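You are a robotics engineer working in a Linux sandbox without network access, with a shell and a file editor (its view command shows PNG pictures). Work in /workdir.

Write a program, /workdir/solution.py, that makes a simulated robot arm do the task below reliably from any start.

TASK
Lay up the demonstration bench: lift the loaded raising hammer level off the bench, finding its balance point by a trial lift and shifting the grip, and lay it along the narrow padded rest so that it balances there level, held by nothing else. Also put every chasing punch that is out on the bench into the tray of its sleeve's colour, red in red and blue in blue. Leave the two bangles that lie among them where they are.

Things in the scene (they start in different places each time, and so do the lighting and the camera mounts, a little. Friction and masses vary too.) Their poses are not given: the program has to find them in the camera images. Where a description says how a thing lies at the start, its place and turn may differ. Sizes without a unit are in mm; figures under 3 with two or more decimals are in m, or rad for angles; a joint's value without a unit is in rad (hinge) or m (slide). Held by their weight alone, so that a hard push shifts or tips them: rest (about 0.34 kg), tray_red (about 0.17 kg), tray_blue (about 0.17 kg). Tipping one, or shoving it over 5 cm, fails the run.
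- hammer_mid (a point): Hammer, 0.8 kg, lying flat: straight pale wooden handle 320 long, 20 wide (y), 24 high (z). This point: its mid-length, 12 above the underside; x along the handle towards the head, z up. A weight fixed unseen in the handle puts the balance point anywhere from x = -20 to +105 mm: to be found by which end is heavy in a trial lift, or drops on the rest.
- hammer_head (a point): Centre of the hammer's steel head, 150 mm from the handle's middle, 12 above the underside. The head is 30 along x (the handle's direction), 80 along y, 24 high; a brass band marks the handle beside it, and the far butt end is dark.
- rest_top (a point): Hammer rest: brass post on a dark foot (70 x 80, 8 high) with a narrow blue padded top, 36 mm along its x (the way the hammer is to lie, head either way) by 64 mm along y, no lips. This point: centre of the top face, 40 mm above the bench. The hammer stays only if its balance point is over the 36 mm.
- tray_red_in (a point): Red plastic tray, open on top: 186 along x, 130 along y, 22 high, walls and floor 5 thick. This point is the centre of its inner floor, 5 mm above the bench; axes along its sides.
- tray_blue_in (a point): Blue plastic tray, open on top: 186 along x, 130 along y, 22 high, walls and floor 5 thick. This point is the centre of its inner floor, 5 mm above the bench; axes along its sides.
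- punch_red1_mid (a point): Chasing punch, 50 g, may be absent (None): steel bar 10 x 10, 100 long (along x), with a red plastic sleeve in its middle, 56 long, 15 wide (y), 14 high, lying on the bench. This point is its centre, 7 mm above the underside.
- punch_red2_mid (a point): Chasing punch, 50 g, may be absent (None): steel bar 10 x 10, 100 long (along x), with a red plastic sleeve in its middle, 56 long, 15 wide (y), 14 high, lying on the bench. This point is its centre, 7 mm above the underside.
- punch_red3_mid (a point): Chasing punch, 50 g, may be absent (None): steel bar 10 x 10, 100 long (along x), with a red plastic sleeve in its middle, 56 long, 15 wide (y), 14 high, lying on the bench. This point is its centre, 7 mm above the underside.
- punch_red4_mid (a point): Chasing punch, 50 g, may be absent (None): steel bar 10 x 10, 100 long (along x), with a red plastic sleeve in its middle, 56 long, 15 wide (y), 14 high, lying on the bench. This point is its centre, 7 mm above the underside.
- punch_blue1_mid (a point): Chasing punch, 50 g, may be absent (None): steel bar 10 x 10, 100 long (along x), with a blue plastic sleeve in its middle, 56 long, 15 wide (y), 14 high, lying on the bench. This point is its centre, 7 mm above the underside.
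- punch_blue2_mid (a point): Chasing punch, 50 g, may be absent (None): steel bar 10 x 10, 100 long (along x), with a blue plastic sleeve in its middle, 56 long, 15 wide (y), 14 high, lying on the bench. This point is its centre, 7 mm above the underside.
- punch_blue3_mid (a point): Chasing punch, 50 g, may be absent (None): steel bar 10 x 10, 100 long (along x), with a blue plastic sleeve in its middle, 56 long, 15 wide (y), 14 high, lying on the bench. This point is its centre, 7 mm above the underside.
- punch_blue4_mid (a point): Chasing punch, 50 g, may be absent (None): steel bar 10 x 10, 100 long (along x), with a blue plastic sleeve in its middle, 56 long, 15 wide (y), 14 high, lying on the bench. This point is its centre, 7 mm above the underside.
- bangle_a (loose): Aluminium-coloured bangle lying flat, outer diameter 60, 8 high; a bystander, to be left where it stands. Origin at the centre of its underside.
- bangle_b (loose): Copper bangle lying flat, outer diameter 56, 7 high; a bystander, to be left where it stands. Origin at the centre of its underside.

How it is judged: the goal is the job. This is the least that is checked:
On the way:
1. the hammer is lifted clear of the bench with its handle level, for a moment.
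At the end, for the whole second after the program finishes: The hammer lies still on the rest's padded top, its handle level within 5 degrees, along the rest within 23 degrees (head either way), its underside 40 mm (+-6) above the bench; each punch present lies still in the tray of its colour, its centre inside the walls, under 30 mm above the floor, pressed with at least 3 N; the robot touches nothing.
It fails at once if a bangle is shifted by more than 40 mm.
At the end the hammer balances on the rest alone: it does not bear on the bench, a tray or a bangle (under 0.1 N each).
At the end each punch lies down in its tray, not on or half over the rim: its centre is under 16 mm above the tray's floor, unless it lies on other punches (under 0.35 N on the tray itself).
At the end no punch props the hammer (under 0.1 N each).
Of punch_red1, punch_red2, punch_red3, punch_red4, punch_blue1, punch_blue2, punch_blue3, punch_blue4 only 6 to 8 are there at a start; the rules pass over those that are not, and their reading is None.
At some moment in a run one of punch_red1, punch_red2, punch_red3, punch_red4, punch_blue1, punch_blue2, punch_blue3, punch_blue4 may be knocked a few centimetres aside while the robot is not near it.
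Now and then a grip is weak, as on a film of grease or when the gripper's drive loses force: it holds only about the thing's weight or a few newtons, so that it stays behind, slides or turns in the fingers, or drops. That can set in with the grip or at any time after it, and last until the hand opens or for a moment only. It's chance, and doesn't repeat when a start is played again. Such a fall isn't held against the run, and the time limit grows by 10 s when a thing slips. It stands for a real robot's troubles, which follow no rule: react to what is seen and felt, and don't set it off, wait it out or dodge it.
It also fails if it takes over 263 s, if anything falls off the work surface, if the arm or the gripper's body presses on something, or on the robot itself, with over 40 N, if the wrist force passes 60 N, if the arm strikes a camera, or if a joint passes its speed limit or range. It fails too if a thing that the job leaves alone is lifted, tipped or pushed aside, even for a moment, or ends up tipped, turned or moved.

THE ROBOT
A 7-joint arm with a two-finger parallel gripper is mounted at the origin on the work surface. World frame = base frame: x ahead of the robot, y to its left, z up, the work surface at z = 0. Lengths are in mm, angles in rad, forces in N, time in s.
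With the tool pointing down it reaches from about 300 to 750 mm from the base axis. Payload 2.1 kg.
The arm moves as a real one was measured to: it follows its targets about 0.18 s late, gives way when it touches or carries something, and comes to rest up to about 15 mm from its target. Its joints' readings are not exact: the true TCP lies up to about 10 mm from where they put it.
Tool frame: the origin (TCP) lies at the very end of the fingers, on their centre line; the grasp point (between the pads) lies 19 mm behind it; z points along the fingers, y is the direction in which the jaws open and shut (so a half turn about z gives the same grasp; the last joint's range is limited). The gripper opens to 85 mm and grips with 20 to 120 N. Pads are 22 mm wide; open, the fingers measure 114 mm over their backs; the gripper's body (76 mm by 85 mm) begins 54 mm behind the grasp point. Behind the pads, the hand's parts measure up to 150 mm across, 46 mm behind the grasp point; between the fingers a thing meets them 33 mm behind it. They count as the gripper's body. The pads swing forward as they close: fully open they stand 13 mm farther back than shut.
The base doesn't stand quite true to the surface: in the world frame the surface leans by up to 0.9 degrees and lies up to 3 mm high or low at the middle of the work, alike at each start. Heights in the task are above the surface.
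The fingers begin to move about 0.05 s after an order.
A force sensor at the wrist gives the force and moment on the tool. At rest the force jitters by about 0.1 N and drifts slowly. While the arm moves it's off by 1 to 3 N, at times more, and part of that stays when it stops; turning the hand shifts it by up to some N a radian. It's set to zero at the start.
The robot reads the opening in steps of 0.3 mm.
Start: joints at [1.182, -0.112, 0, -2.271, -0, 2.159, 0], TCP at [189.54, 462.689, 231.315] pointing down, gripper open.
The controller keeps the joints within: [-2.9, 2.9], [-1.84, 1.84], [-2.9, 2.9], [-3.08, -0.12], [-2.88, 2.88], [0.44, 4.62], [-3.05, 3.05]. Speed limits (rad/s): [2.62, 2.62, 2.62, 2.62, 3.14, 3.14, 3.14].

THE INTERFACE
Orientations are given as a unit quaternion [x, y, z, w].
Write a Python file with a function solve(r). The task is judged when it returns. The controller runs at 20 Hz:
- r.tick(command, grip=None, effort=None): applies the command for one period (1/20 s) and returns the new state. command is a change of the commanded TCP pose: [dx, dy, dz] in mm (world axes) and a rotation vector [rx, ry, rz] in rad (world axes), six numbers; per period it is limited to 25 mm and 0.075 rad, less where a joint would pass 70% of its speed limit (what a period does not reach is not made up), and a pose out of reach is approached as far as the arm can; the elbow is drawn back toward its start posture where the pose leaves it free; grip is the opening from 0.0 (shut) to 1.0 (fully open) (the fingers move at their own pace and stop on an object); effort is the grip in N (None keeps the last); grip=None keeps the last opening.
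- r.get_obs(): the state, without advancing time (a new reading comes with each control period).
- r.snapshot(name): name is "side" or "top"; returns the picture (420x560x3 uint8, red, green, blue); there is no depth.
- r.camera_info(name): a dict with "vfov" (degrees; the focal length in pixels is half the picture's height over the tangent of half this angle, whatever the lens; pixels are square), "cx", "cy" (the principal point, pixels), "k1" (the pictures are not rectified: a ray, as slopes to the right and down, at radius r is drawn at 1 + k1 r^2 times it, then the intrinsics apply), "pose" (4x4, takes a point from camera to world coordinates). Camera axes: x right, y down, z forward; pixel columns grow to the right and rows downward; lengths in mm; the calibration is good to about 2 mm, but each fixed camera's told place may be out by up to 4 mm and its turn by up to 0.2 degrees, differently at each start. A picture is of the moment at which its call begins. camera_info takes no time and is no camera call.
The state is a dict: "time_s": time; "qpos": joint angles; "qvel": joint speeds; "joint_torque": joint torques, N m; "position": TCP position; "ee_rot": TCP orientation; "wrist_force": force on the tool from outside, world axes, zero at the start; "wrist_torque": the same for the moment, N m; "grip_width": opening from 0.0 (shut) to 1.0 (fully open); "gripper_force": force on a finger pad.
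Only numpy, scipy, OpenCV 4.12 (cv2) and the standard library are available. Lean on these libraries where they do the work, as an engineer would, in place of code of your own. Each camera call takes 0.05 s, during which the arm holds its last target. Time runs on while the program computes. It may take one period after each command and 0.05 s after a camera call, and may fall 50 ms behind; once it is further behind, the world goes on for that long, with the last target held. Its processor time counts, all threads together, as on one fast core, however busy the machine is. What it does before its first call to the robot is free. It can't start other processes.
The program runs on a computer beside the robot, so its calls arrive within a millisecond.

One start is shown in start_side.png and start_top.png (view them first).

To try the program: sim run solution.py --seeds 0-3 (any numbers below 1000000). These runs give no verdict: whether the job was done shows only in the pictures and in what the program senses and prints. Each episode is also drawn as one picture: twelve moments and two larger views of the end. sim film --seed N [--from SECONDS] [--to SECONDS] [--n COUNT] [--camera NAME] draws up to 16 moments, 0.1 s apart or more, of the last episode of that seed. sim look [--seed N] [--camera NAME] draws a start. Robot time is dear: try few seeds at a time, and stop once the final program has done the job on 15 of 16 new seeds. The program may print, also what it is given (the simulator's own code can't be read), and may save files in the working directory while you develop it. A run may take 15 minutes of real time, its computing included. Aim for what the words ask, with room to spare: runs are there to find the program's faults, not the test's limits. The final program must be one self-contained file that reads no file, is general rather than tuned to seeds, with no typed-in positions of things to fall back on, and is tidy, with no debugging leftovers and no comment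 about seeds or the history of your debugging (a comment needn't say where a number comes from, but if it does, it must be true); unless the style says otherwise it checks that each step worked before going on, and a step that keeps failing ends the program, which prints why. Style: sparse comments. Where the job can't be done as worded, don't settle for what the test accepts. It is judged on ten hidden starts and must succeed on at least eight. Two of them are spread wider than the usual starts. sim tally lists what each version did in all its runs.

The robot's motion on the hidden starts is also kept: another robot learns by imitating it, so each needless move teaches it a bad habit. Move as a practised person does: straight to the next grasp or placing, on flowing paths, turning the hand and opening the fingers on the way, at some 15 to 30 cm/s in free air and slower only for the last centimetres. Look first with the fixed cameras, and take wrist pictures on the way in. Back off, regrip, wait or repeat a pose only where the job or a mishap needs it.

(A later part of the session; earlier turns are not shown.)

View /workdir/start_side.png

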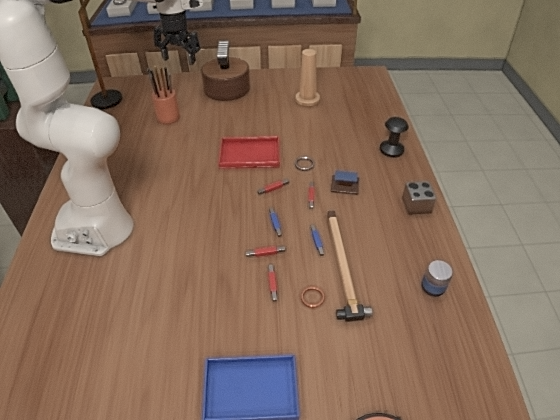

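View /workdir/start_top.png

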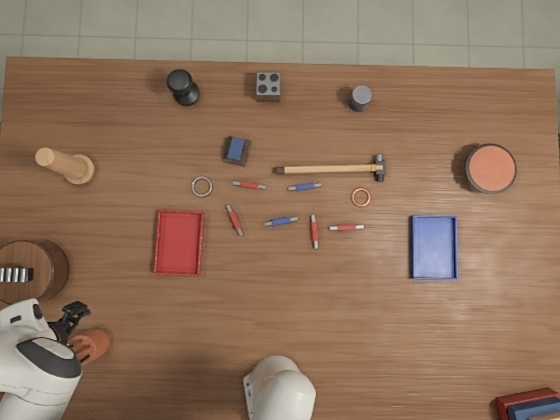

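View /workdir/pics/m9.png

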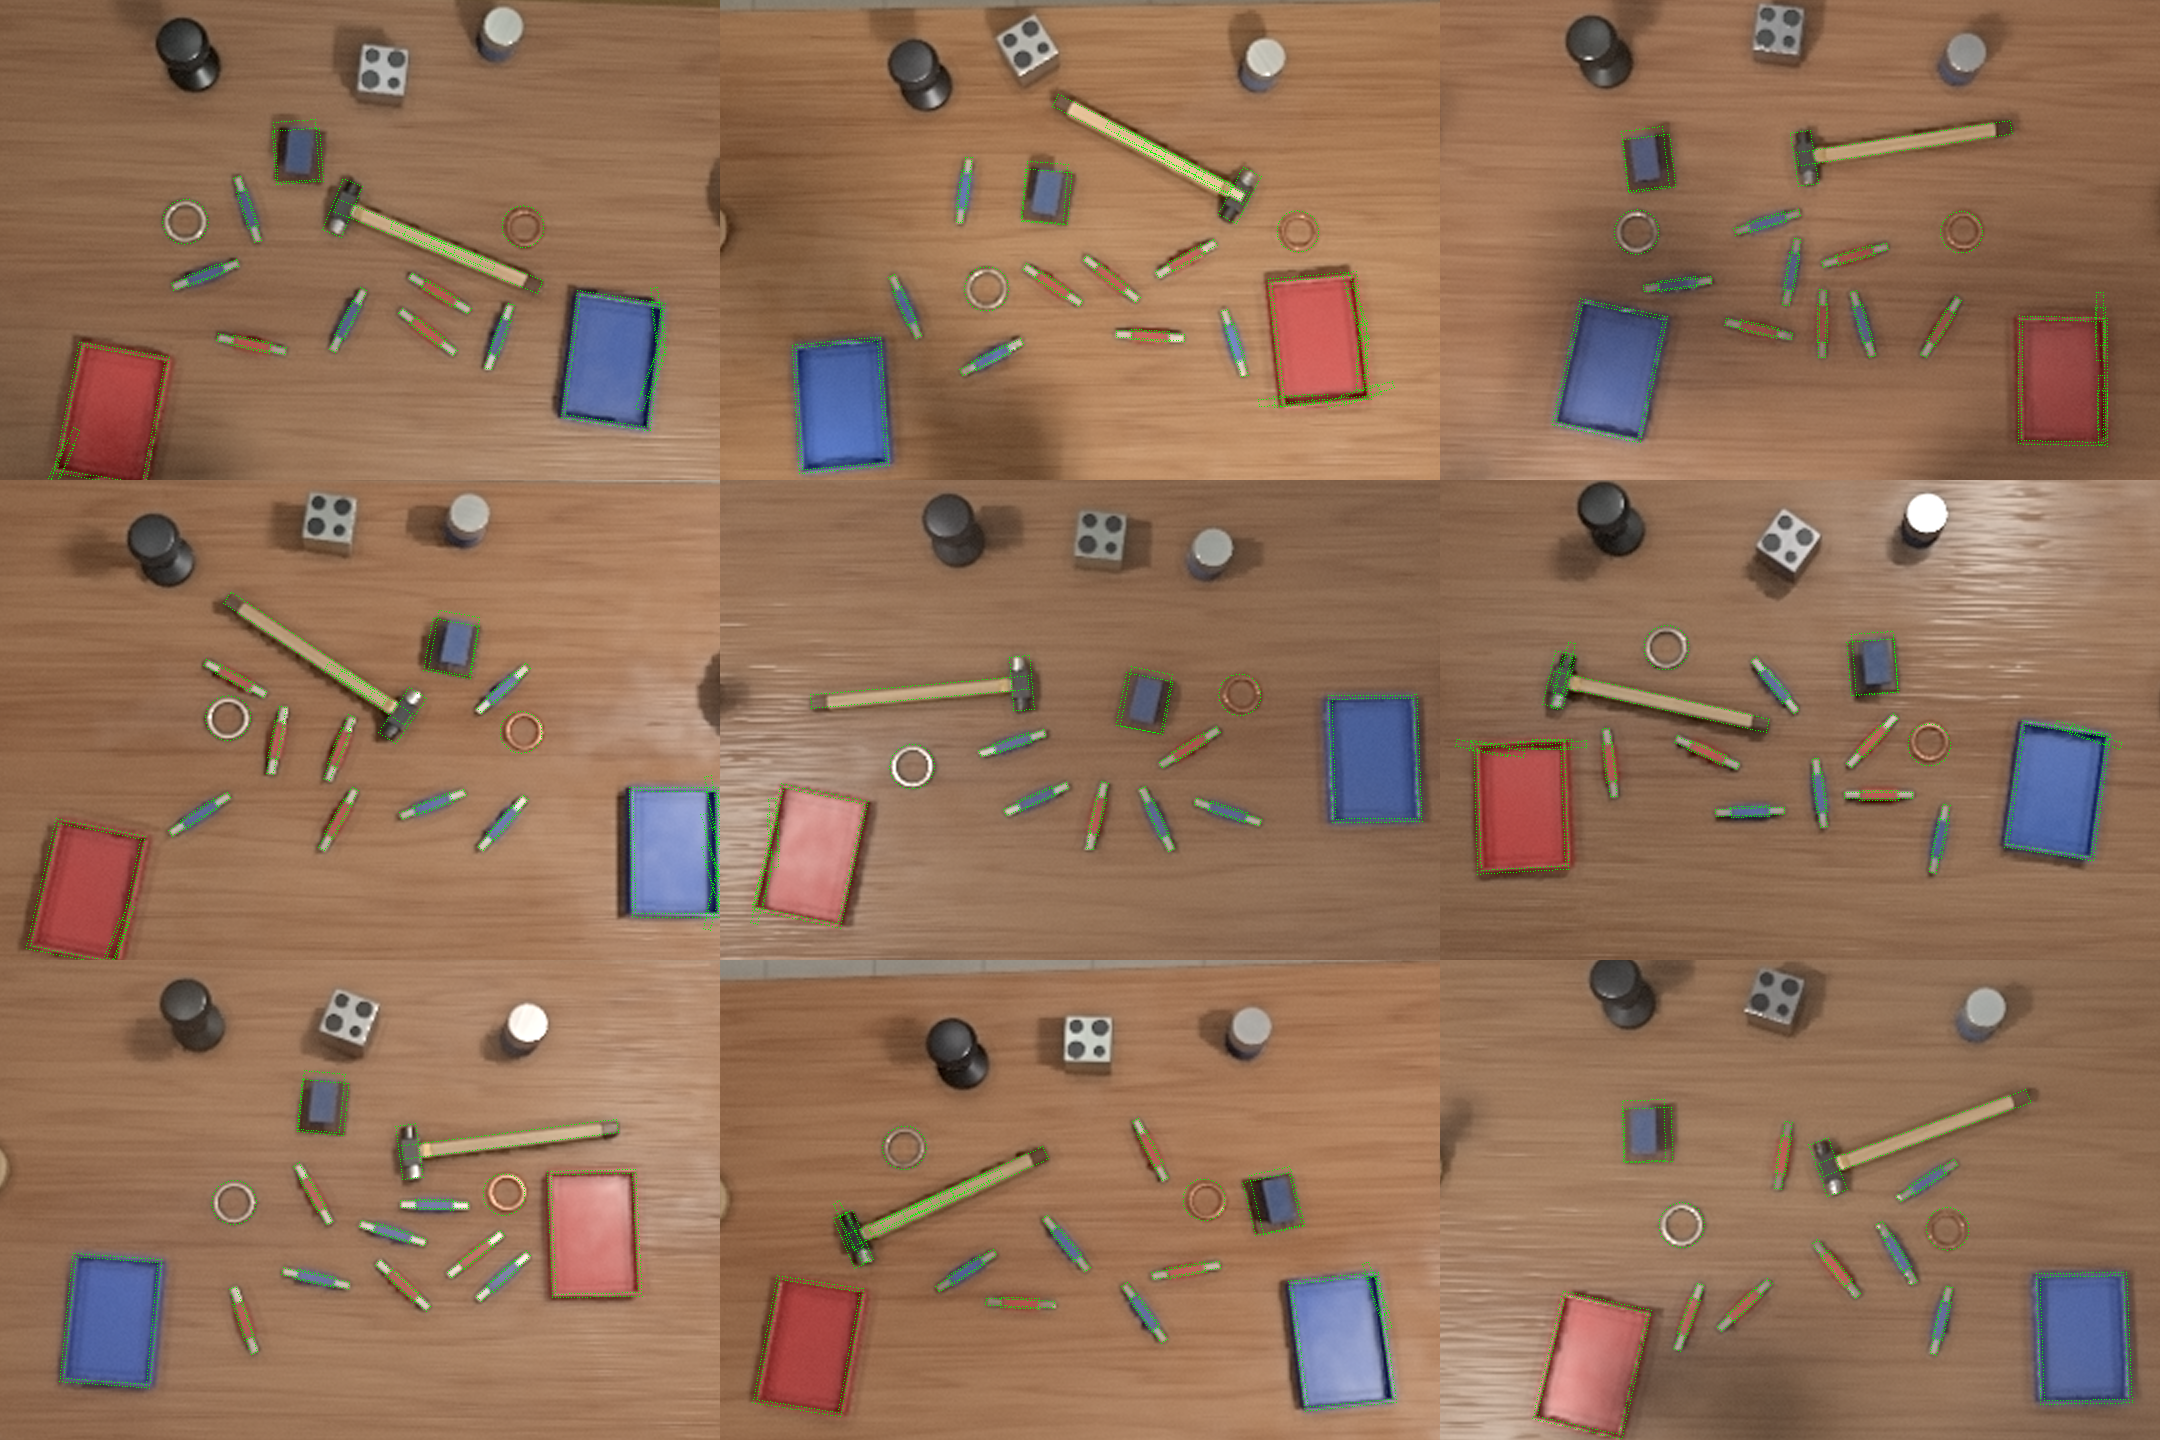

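```bash
cd /workdir; cat > dev/t2.py <<'E'
exec(open('dev/t1.py').read().split('ims=[]')[0])
rows={}
parts=[grid(range(-20,21,8),(-3,3)),grid(range(-20,21,8),(-16,-18)),grid(range(-20,21,8),(16,18)),grid(np.linspace(35,46,6),(-1,1)),grid(-np.linspace(35,46,6),(-1,1))]
for i,d in enumerate(load()):
    j=Job(Fake(d)); true=[]
    for cam in (j.top,j.side):
      for c in NAMES:
        for p,s in find_punches(cam,c):
            f=cam.sample(to_world(p,np.vstack(parts))[None])[0].reshape(5,12,4).mean(1)
            v=[f[0,c],f[0,c]-f[1:3,c].max(),f[0,c]-f[3:,c].max(),f[3:,STEEL].min(),f[3:,LIGHT].min(),s]
            if cam is j.top:
                t=not any(np.all(np.abs(to_local(t,p))<(100,72)) for t in j.trays.values()) and not np.all(np.abs(to_local(j.hammer,p))<(175,15)) and 300<p[0]<760 and abs(p[1])<450
                if t: true.append(p)
            else: t=any(distance(p,q)<12 for q in true)
            rows.setdefault((cam.name,c,bool(t)),[]).append(v)
    print(len(true),end=' ')
print()
for k,v in sorted(rows.items()):
    print(k,len(v)); print(np.percentile(v,[0,5,50,95,100],axis=0))
E
OMP_NUM_THREADS=1 python3 dev/t2.py
```

```text
6 8 8 6 7 7 6 8 6 7 8 8 8 6 8 8 6 7 8 6 
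('side', 0, False) 72
[[ 0.06  0.01 -0.19  0.   -0.4   0.42]
 [ 0.11  0.03 -0.13  0.   -0.4   0.44]
 [ 0.32  0.13 -0.03  0.   -0.4   0.65]
 [ 0.49  0.27  0.12  0.47 -0.05  1.19]
 [ 0.51  0.31  0.19  0.72  0.24  1.33]]
('side', 0, True) 65
[[ 0.1   0.07  0.08  0.19 -0.39  0.44]
 [ 0.11  0.08  0.11  0.29 -0.36  0.51]
 [ 0.19  0.15  0.21  0.63  0.06  0.73]
 [ 0.28  0.2   0.27  0.85  0.34  0.93]
 [ 0.33  0.23  0.33  0.87  0.39  1.07]]
('side', 1, False) 42
[[ 0.02  0.03 -0.1   0.   -0.4   0.42]
 [ 0.03  0.05 -0.07  0.   -0.4   0.45]
 [ 0.41  0.1   0.03  0.41 -0.01  0.56]
 [ 0.57  0.23  0.29  0.62  0.4   0.65]
 [ 0.61  0.27  0.34  0.7   0.4   0.7 ]]
('side', 1, True) 70
[[ 0.15  0.11  0.01  0.54 -0.21  0.45]
 [ 0.18  0.14  0.04  0.63 -0.12  0.52]
 [ 0.26  0.22  0.16  0.82  0.26  0.67]
 [ 0.34  0.31  0.23  0.92  0.4   0.89]
 [ 0.36  0.32  0.25  0.95  0.4   0.94]]
('top', 0, False) 42
[[ 0.07  0.03 -0.1   0.   -0.4   0.42]
 [ 0.17  0.04 -0.08  0.   -0.4   0.43]
 [ 0.29  0.08 -0.02  0.   -0.38  0.56]
 [ 0.38  0.21  0.13  0.22 -0.01  0.92]
 [ 0.44  0.24  0.19  0.66  0.03  1.06]]
('top', 0, True) 68
[[ 0.12  0.1   0.14  0.46 -0.2   0.63]
 [ 0.14  0.12  0.16  0.75  0.14  0.66]
 [ 0.18  0.15  0.18  0.83  0.32  0.73]
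 [ 0.2   0.17  0.2   0.88  0.4   0.81]
 [ 0.2   0.18  0.21  0.89  0.4   0.84]]
('top', 1, False) 31
[[ 0.05  0.06 -0.04  0.   -0.24  0.43]
 [ 0.05  0.06 -0.01  0.03 -0.12  0.43]
 [ 0.15  0.09  0.    0.52  0.04  0.48]
 [ 0.47  0.14  0.28  0.59  0.4   0.54]
 [ 0.51  0.17  0.31  0.62  0.4   0.54]]
('top', 1, True) 74
[[0.25 0.22 0.12 0.77 0.09 0.65]
 [0.27 0.24 0.13 0.79 0.16 0.69]
 [0.3  0.27 0.17 0.86 0.32 0.8 ]
 [0.35 0.32 0.21 0.91 0.4  0.9 ]
 [0.36 0.33 0.23 0.93 0.4  0.93]]
```

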